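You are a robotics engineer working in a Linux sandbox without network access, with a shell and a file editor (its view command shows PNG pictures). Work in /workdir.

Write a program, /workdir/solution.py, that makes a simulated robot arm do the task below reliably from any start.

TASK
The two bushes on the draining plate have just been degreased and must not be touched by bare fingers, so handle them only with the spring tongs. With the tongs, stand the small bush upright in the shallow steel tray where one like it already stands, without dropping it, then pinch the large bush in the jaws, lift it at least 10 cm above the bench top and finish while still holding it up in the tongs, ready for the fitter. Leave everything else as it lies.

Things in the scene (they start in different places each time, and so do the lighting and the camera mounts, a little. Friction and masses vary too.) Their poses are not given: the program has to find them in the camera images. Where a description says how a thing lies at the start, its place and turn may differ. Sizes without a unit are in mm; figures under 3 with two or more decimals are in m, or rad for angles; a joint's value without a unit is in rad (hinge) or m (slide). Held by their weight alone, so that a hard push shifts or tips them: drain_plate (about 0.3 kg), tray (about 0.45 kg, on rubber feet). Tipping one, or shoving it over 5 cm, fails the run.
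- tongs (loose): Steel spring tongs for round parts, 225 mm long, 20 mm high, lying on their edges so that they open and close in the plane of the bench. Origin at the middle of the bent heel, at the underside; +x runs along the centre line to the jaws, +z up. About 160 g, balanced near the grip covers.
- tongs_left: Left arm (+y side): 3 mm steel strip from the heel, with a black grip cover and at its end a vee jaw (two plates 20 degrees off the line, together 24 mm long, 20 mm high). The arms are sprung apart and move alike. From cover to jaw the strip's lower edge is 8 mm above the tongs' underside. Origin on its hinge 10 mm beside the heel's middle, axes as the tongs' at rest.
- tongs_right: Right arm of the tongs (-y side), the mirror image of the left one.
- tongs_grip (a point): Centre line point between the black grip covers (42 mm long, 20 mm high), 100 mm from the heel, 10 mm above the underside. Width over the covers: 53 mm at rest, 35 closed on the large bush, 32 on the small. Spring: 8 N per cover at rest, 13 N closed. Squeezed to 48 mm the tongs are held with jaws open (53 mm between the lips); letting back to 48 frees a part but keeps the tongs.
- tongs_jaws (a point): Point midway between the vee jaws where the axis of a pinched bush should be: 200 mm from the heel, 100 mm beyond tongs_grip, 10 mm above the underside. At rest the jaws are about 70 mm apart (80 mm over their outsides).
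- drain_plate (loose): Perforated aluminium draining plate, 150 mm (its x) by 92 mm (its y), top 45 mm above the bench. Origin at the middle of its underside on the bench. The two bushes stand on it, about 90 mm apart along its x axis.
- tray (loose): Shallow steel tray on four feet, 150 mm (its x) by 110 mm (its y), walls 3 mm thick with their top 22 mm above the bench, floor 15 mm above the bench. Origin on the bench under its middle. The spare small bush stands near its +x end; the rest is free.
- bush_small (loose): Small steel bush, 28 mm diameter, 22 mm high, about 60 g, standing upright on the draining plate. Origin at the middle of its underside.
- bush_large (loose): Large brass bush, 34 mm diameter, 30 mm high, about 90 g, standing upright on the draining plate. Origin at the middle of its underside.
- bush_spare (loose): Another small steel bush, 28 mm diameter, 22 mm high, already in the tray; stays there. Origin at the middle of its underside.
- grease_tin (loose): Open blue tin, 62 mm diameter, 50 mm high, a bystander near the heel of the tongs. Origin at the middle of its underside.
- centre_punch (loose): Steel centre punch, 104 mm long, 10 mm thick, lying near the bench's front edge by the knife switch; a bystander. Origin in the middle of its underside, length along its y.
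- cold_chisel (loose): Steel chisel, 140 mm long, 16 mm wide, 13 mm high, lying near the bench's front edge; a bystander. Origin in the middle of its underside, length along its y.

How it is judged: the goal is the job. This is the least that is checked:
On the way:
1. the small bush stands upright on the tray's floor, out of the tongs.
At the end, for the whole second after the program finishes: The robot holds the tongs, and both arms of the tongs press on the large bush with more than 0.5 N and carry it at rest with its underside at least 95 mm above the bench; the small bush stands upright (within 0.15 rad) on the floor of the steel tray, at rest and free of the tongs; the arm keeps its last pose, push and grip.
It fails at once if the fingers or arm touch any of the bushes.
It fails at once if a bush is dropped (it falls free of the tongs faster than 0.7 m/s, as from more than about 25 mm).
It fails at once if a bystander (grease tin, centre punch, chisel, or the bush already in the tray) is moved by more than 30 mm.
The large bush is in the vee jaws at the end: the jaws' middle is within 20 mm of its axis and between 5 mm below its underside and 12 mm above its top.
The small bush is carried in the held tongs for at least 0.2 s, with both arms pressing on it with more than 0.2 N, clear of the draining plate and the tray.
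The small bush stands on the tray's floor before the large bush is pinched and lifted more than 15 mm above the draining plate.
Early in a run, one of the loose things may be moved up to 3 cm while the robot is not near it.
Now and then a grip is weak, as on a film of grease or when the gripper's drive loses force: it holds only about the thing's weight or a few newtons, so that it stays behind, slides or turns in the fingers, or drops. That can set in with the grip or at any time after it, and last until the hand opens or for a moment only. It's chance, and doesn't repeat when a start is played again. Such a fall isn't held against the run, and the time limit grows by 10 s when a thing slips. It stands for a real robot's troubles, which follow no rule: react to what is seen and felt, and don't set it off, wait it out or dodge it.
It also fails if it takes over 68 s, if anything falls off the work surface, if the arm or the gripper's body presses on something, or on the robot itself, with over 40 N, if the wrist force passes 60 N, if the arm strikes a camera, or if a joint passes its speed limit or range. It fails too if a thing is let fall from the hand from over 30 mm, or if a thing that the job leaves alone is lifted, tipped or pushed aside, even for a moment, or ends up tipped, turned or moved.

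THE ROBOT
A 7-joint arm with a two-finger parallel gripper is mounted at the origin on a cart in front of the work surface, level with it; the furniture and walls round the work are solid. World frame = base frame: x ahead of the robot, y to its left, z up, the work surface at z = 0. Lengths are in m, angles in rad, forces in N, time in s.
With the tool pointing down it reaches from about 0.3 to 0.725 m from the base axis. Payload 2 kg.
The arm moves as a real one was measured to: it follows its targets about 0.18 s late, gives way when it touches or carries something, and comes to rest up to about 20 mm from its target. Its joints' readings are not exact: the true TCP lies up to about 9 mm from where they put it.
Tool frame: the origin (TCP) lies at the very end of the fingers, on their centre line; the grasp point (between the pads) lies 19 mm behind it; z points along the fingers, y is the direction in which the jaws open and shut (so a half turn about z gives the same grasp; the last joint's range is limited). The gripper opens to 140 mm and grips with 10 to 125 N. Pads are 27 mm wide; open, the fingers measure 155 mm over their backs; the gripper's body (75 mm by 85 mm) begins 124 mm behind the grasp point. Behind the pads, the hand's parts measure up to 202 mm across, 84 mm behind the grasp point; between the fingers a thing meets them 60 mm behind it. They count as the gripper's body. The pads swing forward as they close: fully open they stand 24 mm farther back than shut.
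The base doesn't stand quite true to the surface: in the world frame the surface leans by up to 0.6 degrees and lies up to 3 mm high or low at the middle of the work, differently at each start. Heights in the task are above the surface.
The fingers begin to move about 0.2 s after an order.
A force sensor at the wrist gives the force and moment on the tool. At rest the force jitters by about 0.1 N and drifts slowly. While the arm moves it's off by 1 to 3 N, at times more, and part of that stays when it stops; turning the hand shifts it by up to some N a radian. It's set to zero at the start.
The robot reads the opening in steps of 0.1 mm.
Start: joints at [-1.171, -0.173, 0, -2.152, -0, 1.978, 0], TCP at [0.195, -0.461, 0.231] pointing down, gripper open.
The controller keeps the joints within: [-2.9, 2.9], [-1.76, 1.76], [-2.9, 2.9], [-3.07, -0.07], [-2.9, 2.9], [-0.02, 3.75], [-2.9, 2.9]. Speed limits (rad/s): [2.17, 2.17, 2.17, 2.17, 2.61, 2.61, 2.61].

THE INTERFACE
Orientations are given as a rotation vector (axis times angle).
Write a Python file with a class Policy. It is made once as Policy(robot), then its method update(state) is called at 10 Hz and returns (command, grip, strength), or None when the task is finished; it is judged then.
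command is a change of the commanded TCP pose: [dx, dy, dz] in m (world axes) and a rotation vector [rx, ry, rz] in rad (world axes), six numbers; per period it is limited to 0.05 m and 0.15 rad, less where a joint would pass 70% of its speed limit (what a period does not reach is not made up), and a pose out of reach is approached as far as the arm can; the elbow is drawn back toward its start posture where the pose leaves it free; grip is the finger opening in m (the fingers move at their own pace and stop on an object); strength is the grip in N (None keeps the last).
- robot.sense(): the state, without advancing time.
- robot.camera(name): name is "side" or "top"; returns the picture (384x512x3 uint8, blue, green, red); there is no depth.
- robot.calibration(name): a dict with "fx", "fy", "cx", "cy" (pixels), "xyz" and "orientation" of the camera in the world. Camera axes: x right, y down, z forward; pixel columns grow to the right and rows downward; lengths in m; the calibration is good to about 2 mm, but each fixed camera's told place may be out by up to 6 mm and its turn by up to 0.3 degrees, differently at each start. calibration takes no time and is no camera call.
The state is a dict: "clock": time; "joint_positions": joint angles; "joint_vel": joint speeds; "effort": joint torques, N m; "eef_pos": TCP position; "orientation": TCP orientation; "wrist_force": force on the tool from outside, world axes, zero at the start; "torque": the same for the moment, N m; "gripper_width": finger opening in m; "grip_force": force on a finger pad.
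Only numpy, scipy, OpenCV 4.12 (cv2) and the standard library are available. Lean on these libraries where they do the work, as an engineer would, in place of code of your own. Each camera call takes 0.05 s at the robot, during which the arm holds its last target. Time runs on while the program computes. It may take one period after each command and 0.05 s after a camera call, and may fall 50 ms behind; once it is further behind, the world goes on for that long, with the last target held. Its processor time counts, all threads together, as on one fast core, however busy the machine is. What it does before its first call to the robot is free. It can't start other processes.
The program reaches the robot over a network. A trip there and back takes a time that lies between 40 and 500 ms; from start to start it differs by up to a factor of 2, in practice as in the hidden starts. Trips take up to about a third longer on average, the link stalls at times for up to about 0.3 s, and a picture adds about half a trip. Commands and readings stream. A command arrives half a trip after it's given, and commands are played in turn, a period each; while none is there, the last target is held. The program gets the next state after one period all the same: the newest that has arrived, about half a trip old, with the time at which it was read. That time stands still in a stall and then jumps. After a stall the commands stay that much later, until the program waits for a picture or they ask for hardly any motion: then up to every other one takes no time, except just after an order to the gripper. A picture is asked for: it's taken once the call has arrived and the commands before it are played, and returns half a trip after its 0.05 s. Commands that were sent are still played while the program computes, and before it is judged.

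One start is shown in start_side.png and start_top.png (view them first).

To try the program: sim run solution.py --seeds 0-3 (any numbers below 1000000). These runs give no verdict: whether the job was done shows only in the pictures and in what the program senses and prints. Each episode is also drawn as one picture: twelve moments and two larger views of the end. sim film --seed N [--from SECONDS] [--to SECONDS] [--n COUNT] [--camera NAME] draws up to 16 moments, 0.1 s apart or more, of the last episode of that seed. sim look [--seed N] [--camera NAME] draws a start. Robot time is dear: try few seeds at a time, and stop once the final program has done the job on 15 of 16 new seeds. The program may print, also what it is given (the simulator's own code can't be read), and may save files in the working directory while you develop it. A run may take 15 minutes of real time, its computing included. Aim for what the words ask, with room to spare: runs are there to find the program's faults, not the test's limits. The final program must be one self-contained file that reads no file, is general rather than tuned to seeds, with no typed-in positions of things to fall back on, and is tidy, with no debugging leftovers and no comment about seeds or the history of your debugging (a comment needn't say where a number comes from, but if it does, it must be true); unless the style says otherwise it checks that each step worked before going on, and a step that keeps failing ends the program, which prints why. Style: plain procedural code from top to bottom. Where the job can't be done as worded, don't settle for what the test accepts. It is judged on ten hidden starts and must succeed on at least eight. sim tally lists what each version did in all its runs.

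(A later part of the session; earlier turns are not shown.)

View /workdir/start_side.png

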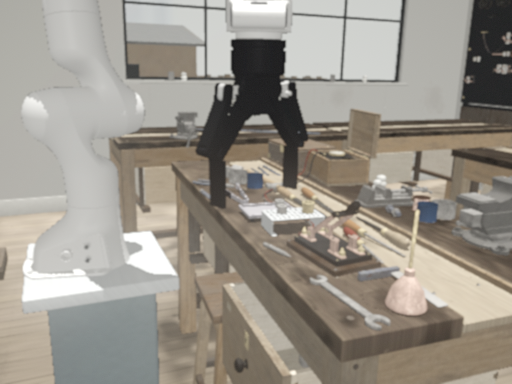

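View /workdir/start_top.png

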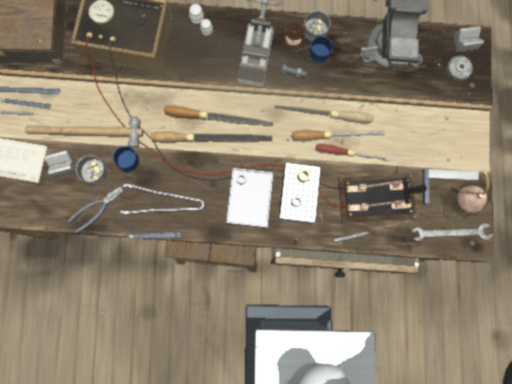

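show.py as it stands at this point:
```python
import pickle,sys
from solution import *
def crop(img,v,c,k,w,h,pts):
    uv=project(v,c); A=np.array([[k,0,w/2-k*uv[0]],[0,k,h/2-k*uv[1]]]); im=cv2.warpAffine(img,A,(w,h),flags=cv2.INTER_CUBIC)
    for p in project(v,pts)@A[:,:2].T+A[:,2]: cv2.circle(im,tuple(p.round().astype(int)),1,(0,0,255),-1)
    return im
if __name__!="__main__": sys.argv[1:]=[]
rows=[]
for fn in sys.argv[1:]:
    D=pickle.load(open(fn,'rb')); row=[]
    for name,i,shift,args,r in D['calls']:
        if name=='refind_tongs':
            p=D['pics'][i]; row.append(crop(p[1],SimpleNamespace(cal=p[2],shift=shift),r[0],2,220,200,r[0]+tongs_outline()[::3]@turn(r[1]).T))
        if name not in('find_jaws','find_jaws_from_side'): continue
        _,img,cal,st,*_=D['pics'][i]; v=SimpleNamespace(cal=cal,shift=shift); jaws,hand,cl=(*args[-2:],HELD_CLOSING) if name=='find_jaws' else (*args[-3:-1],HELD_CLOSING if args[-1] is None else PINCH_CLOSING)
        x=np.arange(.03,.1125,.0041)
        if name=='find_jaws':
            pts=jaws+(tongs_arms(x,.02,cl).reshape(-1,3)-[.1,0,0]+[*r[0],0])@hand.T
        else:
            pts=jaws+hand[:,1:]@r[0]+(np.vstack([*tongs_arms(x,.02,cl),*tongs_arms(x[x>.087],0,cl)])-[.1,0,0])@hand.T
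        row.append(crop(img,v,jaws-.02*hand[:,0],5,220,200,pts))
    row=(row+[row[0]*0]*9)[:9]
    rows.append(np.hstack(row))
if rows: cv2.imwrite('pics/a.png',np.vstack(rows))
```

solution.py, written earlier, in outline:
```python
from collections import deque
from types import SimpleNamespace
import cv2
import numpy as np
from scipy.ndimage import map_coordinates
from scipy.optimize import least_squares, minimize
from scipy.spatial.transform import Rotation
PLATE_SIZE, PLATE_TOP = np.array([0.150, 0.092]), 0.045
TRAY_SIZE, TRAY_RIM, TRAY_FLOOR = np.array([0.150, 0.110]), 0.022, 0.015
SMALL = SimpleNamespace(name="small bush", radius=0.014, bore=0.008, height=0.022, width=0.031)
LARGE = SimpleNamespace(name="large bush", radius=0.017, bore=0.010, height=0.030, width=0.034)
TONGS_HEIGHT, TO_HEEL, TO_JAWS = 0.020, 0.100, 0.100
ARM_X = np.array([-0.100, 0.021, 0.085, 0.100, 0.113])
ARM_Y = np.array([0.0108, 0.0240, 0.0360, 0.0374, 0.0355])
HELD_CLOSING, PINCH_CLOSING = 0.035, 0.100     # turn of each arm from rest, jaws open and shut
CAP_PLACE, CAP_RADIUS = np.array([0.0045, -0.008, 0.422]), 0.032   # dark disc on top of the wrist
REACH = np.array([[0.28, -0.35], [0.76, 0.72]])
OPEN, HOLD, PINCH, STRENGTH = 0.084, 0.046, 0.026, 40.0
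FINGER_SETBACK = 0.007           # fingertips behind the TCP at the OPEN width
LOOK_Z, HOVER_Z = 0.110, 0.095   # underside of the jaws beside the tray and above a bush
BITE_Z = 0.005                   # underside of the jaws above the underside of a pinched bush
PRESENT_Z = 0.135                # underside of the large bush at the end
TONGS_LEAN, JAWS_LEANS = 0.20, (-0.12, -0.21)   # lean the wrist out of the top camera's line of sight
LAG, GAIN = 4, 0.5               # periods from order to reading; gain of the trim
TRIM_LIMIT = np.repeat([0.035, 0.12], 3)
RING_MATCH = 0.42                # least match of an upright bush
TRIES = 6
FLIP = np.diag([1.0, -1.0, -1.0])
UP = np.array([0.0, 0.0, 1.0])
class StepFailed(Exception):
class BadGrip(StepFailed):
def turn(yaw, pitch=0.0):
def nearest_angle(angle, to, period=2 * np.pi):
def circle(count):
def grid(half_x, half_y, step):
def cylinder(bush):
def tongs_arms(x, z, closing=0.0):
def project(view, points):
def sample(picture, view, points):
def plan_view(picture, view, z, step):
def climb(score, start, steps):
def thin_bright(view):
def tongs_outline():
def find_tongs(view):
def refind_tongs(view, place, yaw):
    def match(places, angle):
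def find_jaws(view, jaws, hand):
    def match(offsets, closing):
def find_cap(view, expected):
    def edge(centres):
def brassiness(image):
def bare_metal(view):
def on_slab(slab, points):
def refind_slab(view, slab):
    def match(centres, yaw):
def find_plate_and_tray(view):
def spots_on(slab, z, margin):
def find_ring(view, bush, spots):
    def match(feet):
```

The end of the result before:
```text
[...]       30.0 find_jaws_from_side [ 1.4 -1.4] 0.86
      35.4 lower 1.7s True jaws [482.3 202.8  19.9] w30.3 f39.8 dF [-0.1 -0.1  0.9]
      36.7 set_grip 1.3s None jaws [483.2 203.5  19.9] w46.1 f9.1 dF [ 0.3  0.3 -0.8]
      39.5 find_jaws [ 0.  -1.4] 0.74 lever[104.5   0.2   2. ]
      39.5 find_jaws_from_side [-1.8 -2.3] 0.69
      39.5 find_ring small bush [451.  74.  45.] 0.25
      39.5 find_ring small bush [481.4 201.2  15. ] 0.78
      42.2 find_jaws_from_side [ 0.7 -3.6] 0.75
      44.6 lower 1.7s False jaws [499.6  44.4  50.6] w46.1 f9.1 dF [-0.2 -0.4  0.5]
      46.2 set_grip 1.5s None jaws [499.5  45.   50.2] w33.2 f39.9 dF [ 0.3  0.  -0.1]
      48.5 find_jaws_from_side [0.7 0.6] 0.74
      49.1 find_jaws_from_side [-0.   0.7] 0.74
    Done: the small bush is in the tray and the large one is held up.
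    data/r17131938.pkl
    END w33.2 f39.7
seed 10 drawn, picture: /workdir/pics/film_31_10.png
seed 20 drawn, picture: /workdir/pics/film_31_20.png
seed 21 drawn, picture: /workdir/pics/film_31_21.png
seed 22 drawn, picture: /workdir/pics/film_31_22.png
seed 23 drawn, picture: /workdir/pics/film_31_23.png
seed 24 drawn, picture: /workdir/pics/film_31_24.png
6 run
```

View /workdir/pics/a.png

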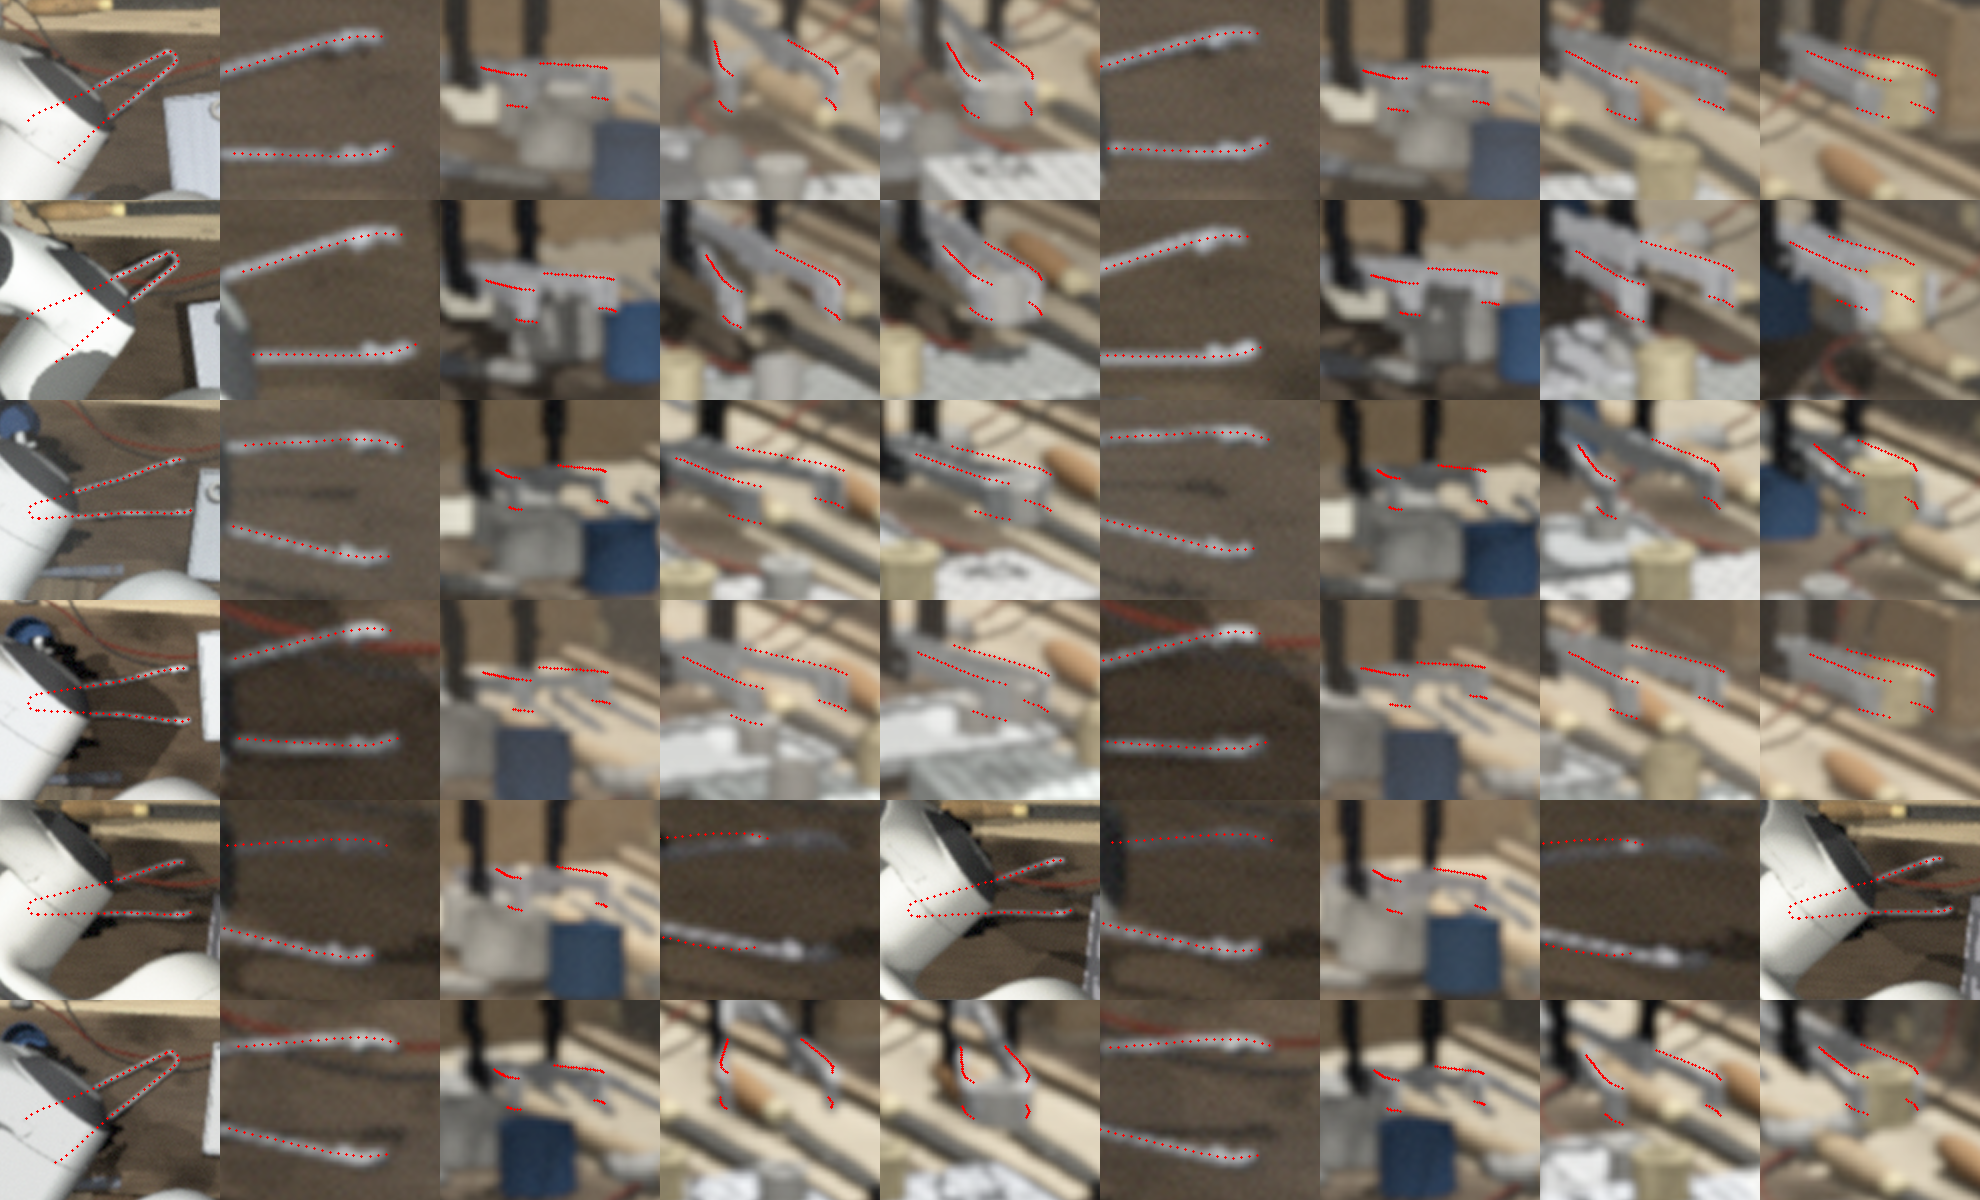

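```bash
cd /workdir; cat > t9.py <<'E'
import pickle,sys
from solution import *
from show import crop
ims=[]
for fn,idx in (('data/r17162474.pkl',[0,1,'s0','s1']),('data/r16995764.pkl',[0,1,'s0','s1'])):
    D=pickle.load(open(fn,'rb')); S=[c[1] for c in D['calls'] if c[0]=='find_jaws']
    for i in idx:
        if i==1: continue
        p=D['pics'][i if isinstance(i,int) else S[int(i[1])]]; v=SimpleNamespace(cal=p[2],shift=np.zeros(2))
        ims.append(crop(p[1],v,np.array([.49,.16,.03]),4.2,660,420,np.zeros((1,3))))
cv2.imwrite('pics/a.png',np.vstack([np.hstack(ims[:3]),np.hstack(ims[3:])]))
E
python3 t9.py
```

View /workdir/pics/a.png

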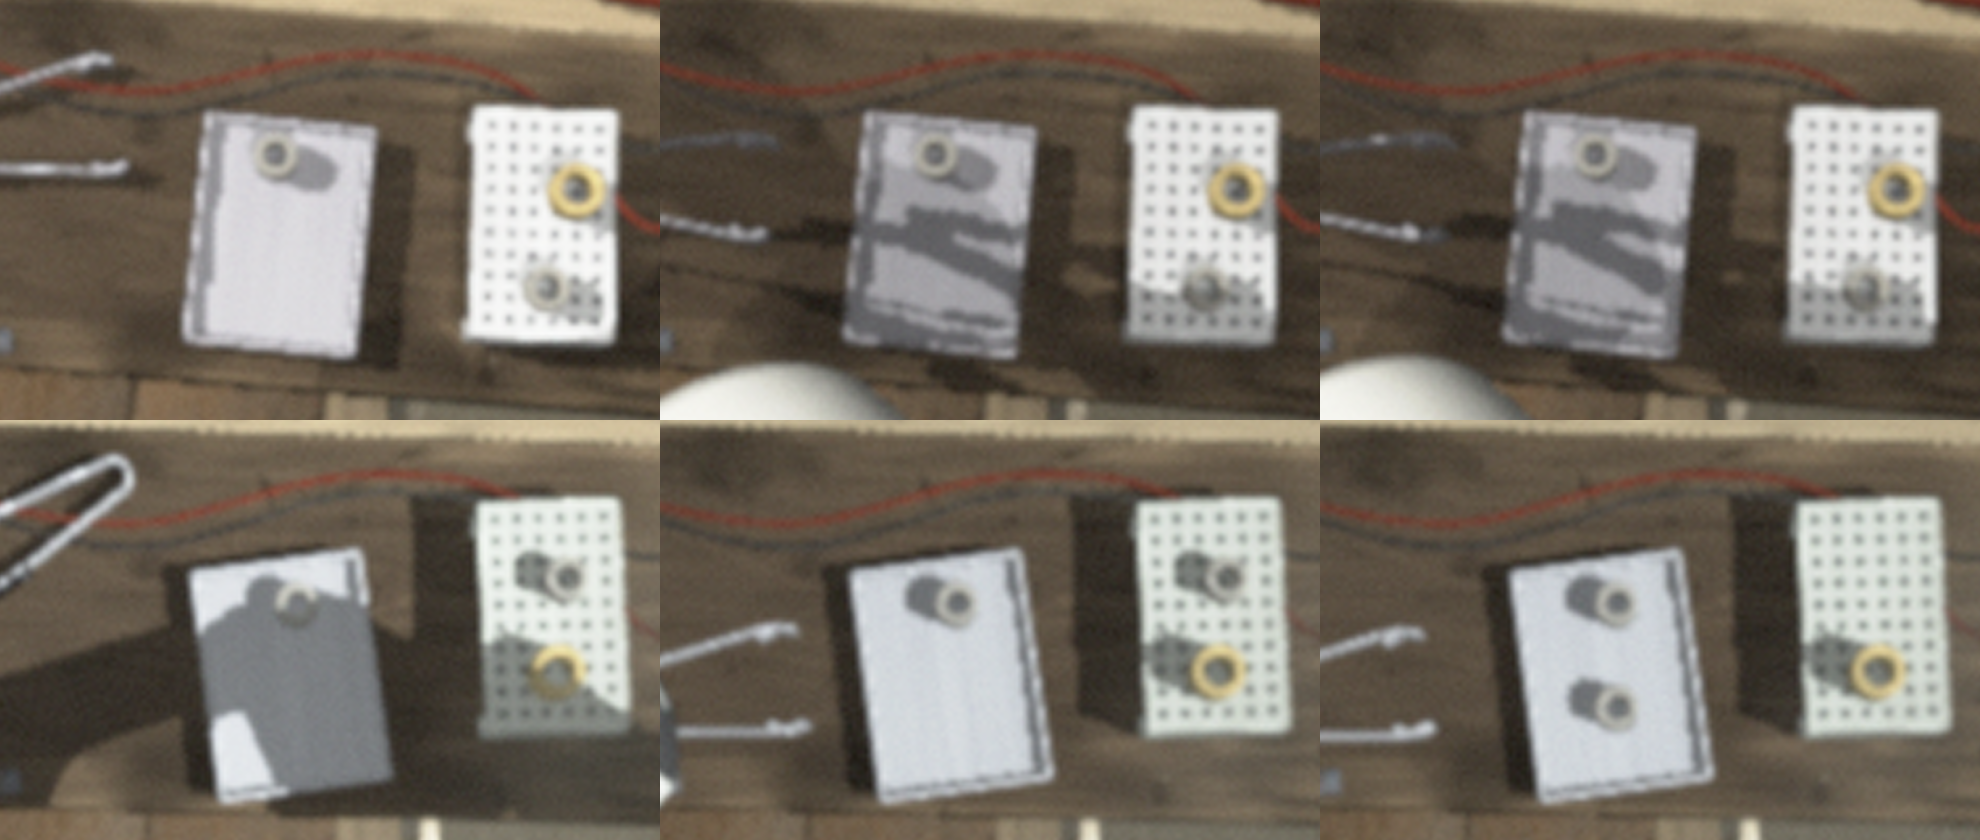

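```bash
cd /workdir; cat > t10.py <<'E'
import pickle,sys
from solution import *
import solution
np.set_printoptions(precision=1,suppress=True,linewidth=220)
V=lambda im,c:SimpleNamespace(image=im.astype(np.float32),cal=c,shift=np.zeros(2))
old=solution.thin_bright
def mk(lo,hi):
    def f(view):
        level = np.log(cv2.GaussianBlur(view.image.min(axis=2), (0, 0), 0.6) + 10)
        lines = cv2.morphologyEx(level, cv2.MORPH_TOPHAT, np.ones((5, 5), np.uint8))
        return np.clip((lines-lo)/(hi-lo),0,1)
    return f
def mk2(floor):
    def f(view):
        level = np.log(cv2.GaussianBlur(view.image.min(axis=2), (0, 0), 0.6) + 10)
        lines = cv2.morphologyEx(level, cv2.MORPH_TOPHAT, np.ones((5, 5), np.uint8))
        return lines/np.maximum(cv2.dilate(lines,np.ones((3,3))),floor)
    return f
for fn in open('runs.txt').read().split()+open('runs2.txt').read().split():
    D=pickle.load(open(fn,'rb'))
    for name,i,shift,args,r in D['calls']:
        if name=='find_jaws':
            p=D['pics'][i]; o=[]
            for f in(old,mk(.06,.3),mk(.08,.22),mk2(.25),mk2(.35)):
                solution.thin_bright=f; q=find_jaws(V(p[1],p[2]),*args[-2:]); o.append('%6.1f %5.1f %.2f |'%(*(q[0]*1e3),q[1]))
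            print(fn[-8:-4],*o)
solution.thin_bright=old
for fn in('data/r17162474.pkl','data/r16995764.pkl','data/r16357390.pkl','data/r16134276.pkl'):
    D=pickle.load(open(fn,'rb')); tops=[V(p[1],p[2]) for p in D['pics'] if p[0]=='top']
    pl,tr=find_plate_and_tray(tops[0]); L=find_large(tops[0],pl)[0]
    for sp in (away_from(spots_on(pl,PLATE_TOP,.012),L,.035),spots_on(tr,TRAY_FLOOR,.017)):
        R=[find_ring(v,SMALL,sp) for v in tops[:5]]; b=max(R,key=lambda r:r[1])[0]
        print(fn,['%.2f d%.0f loc %.2f d%.0f'%(r[1],np.linalg.norm(r[0]-b)*1e3,q[1],np.linalg.norm(q[0]-b)*1e3) for r,v in zip(R,tops) for q in [find_ring(v,SMALL,b+grid(.008,.008,.0012))]])
E
python3 t10.py
```

```text
4276    5.3  -6.9 0.49 |    5.2  -6.8 0.84 |    5.4  -6.8 0.91 |    5.3  -6.9 0.73 |    5.3  -7.2 0.71 |
4276    5.2  -1.2 0.72 |    5.8  -1.5 0.92 |    5.9  -1.7 0.96 |    5.8  -1.5 0.79 |    5.2  -1.2 0.77 |
4276   -3.3  -7.6 0.62 |   -2.5  -7.5 0.86 |   -2.5  -7.4 0.89 |   -2.9  -7.6 0.78 |   -2.9  -7.6 0.77 |
3288    6.1 -10.2 0.71 |    6.7 -10.5 0.95 |    7.3 -10.4 0.97 |    6.2 -10.2 0.80 |    6.1 -10.1 0.82 |
3288    1.6   2.1 0.74 |    2.4   1.2 0.96 |    2.8   2.6 0.97 |    1.6   2.2 0.82 |    1.6   2.1 0.84 |
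1119    5.9  -8.5 0.75 |    6.2  -8.1 0.96 |    6.4  -8.7 0.97 |    5.3  -8.4 0.85 |    5.4  -8.4 0.85 |
1119   -1.0   0.5 0.76 |   -0.5  -0.8 0.96 |    0.5  -0.3 0.97 |   -1.4   0.4 0.86 |   -1.4   0.5 0.86 |
3264    5.8  -9.7 0.73 |    7.0 -10.4 0.96 |    7.3  -9.9 0.98 |    5.8 -10.0 0.82 |    5.9 -10.0 0.83 |
3264    0.3   1.8 0.76 |    0.9   2.8 0.96 |    1.5   1.5 0.97 |    0.7   1.9 0.84 |    0.4   1.8 0.85 |
7390    4.3   0.0 0.49 |    3.7   0.1 0.82 |    4.4  -0.3 0.90 |    4.3   0.1 0.76 |    4.3   0.0 0.70 |
7390    1.5  -0.2 0.48 |    0.3  -0.0 0.78 |    0.2   0.1 0.87 |    1.5  -0.2 0.75 |    1.5  -0.3 0.69 |
8168    4.0  -0.4 0.70 |    5.0  -0.1 0.97 |    5.0   0.1 0.98 |    4.1  -0.4 0.86 |    4.0  -0.4 0.87 |
8168    0.6  -0.9 0.68 |    1.2  -0.7 0.96 |    1.4  -1.5 0.96 |    1.2  -0.8 0.84 |    1.2  -0.9 0.85 |
4777  -21.9  -3.8 0.70 |  -22.2  -3.4 0.97 |  -22.1  -3.0 0.97 |  -22.1  -3.7 0.83 |  -22.2  -3.7 0.84 |
4777  -24.0  -6.9 0.62 |  -23.8  -6.8 0.92 |  -22.8  -7.3 0.94 |  -24.2  -6.9 0.79 |  -24.2  -6.9 0.79 |
4777  -23.6  -6.4 0.67 |  -23.1  -6.8 0.93 |  -23.1  -6.5 0.95 |  -23.5  -6.5 0.82 |  -23.7  -6.4 0.82 |
1674    5.9  -2.5 0.72 |    7.3  -3.3 0.95 |    7.4  -3.5 0.97 |  -36.0  -2.7 0.80 |    4.7  -2.5 0.80 |
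1674    2.0   1.8 0.76 |    2.7   2.0 0.96 |    3.4   2.5 0.98 |    2.5   2.2 0.84 |    2.1   2.2 0.85 |
9793    2.4  -2.1 0.66 |    3.0  -2.4 0.95 |    4.2  -2.7 0.97 |    3.4  -2.2 0.82 |    2.7  -2.1 0.83 |
9793   -0.2   0.4 0.67 |    0.6  -0.1 0.96 |    0.6   1.5 0.97 |   -0.6   0.3 0.83 |   -0.6   0.3 0.84 |
5764   11.6  -2.8 0.71 |   12.7  -4.0 0.97 |   13.0  -3.0 0.99 |   12.9  -3.0 0.81 |   12.6  -2.9 0.82 |
5764   -5.5  -1.3 0.73 |   -4.6  -1.2 0.97 |   -4.6  -1.2 0.98 |   -5.9  -1.2 0.84 |   -5.7  -1.2 0.84 |
5660    6.7   0.4 0.64 |    6.7   0.2 0.95 |    7.4   0.1 0.97 |    6.3   0.5 0.81 |    6.4   0.5 0.82 |
5660   -1.2   3.5 0.67 |   -0.9   3.4 0.96 |   -0.3   3.8 0.97 |   -1.4   3.5 0.85 |   -1.4   3.5 0.86 |
9144    5.6   1.9 0.76 |    7.0   2.0 0.96 |    7.0   2.1 0.97 |    5.6   1.9 0.82 |    6.6   1.9 0.84 |
9144   -0.5   0.7 0.74 |    0.3   0.8 0.97 |    0.2   0.4 0.98 |   -0.9   0.7 0.85 |   -1.0   0.7 0.86 |
2474   -2.3  -0.9 0.61 |   -2.5  -0.3 0.86 |   -2.2  -0.1 0.94 |   -2.3  -0.9 0.82 |   -2.6  -0.9 0.76 |
2474  -31.1   0.5 0.59 |    8.3   0.7 0.85 |    8.8   0.7 0.94 |   10.1   0.9 0.81 |    8.8   0.9 0.73 |
2474    0.3   1.7 0.61 |    0.3   1.6 0.89 |    0.2   2.8 0.95 |    0.3   1.8 0.87 |    0.3   1.8 0.80 |
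2474  -33.0  -2.9 0.59 |    6.0  -2.5 0.83 |    7.3  -2.5 0.92 |    7.6  -2.4 0.77 |    7.2  -2.4 0.69 |
2474    1.2   1.2 0.63 |    1.0   1.9 0.90 |    0.9   2.0 0.97 |    1.3   1.2 0.86 |    0.8   1.2 0.79 |
2474  -11.5  -1.2 0.59 |    4.5  -1.7 0.86 |    5.9  -1.7 0.94 |    7.1  -1.6 0.78 |    5.0  -1.6 0.72 |
1938    4.5  -0.5 0.74 |    4.3  -0.6 0.96 |    4.3  -0.5 0.96 |    4.1  -0.5 0.86 |    4.1  -0.5 0.87 |
1938    0.0  -1.4 0.74 |    0.7  -0.8 0.97 |    1.3  -0.9 0.97 |   -0.1  -1.4 0.85 |   -0.1  -1.4 0.86 |
data/r17162474.pkl ['0.85 d0 loc 0.85 d0', '0.23 d56 loc -0.05 d6', '0.74 d1 loc 0.74 d1', '0.36 d4 loc 0.36 d4', '0.39 d7 loc 0.39 d7']
data/r17162474.pkl ['0.90 d0 loc 0.90 d0', '0.84 d0 loc 0.84 d0', '0.64 d2 loc 0.63 d2', '0.93 d0 loc 0.93 d0', '0.92 d0 loc 0.92 d0']
data/r16995764.pkl ['0.84 d1 loc 0.84 d1', '0.17 d45 loc 0.14 d12', '0.85 d0 loc 0.85 d0', '0.84 d0 loc 0.84 d0', '0.18 d51 loc 0.08 d11']
data/r16995764.pkl ['0.36 d31 loc 0.30 d10', '0.25 d7 loc 0.25 d7', '0.88 d0 loc 0.88 d0', '0.87 d0 loc 0.87 d0', '0.15 d104 loc -0.04 d12']
data/r16357390.pkl ['0.83 d0 loc 0.83 d0', '0.27 d33 loc -0.01 d5', '0.86 d0 loc 0.86 d0', '0.84 d0 loc 0.84 d0', '0.41 d71 loc 0.05 d14']
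data/r16357390.pkl ['0.81 d0 loc 0.81 d0', '0.82 d0 loc 0.82 d0', '0.82 d0 loc 0.82 d1', '0.35 d27 loc 0.28 d9', '0.38 d39 loc 0.21 d9']
data/r16134276.pkl ['0.83 d0 loc 0.83 d0', '0.25 d34 loc -0.01 d6', '0.82 d1 loc 0.82 d1', '0.84 d0 loc 0.84 d0', '0.85 d0 loc 0.85 d0']
data/r16134276.pkl ['0.81 d0 loc 0.81 d0', '0.82 d0 loc 0.82 d0', '0.82 d0 loc 0.82 d0', '0.31 d41 loc 0.30 d10', '0.81 d0 loc 0.81 d0']
```

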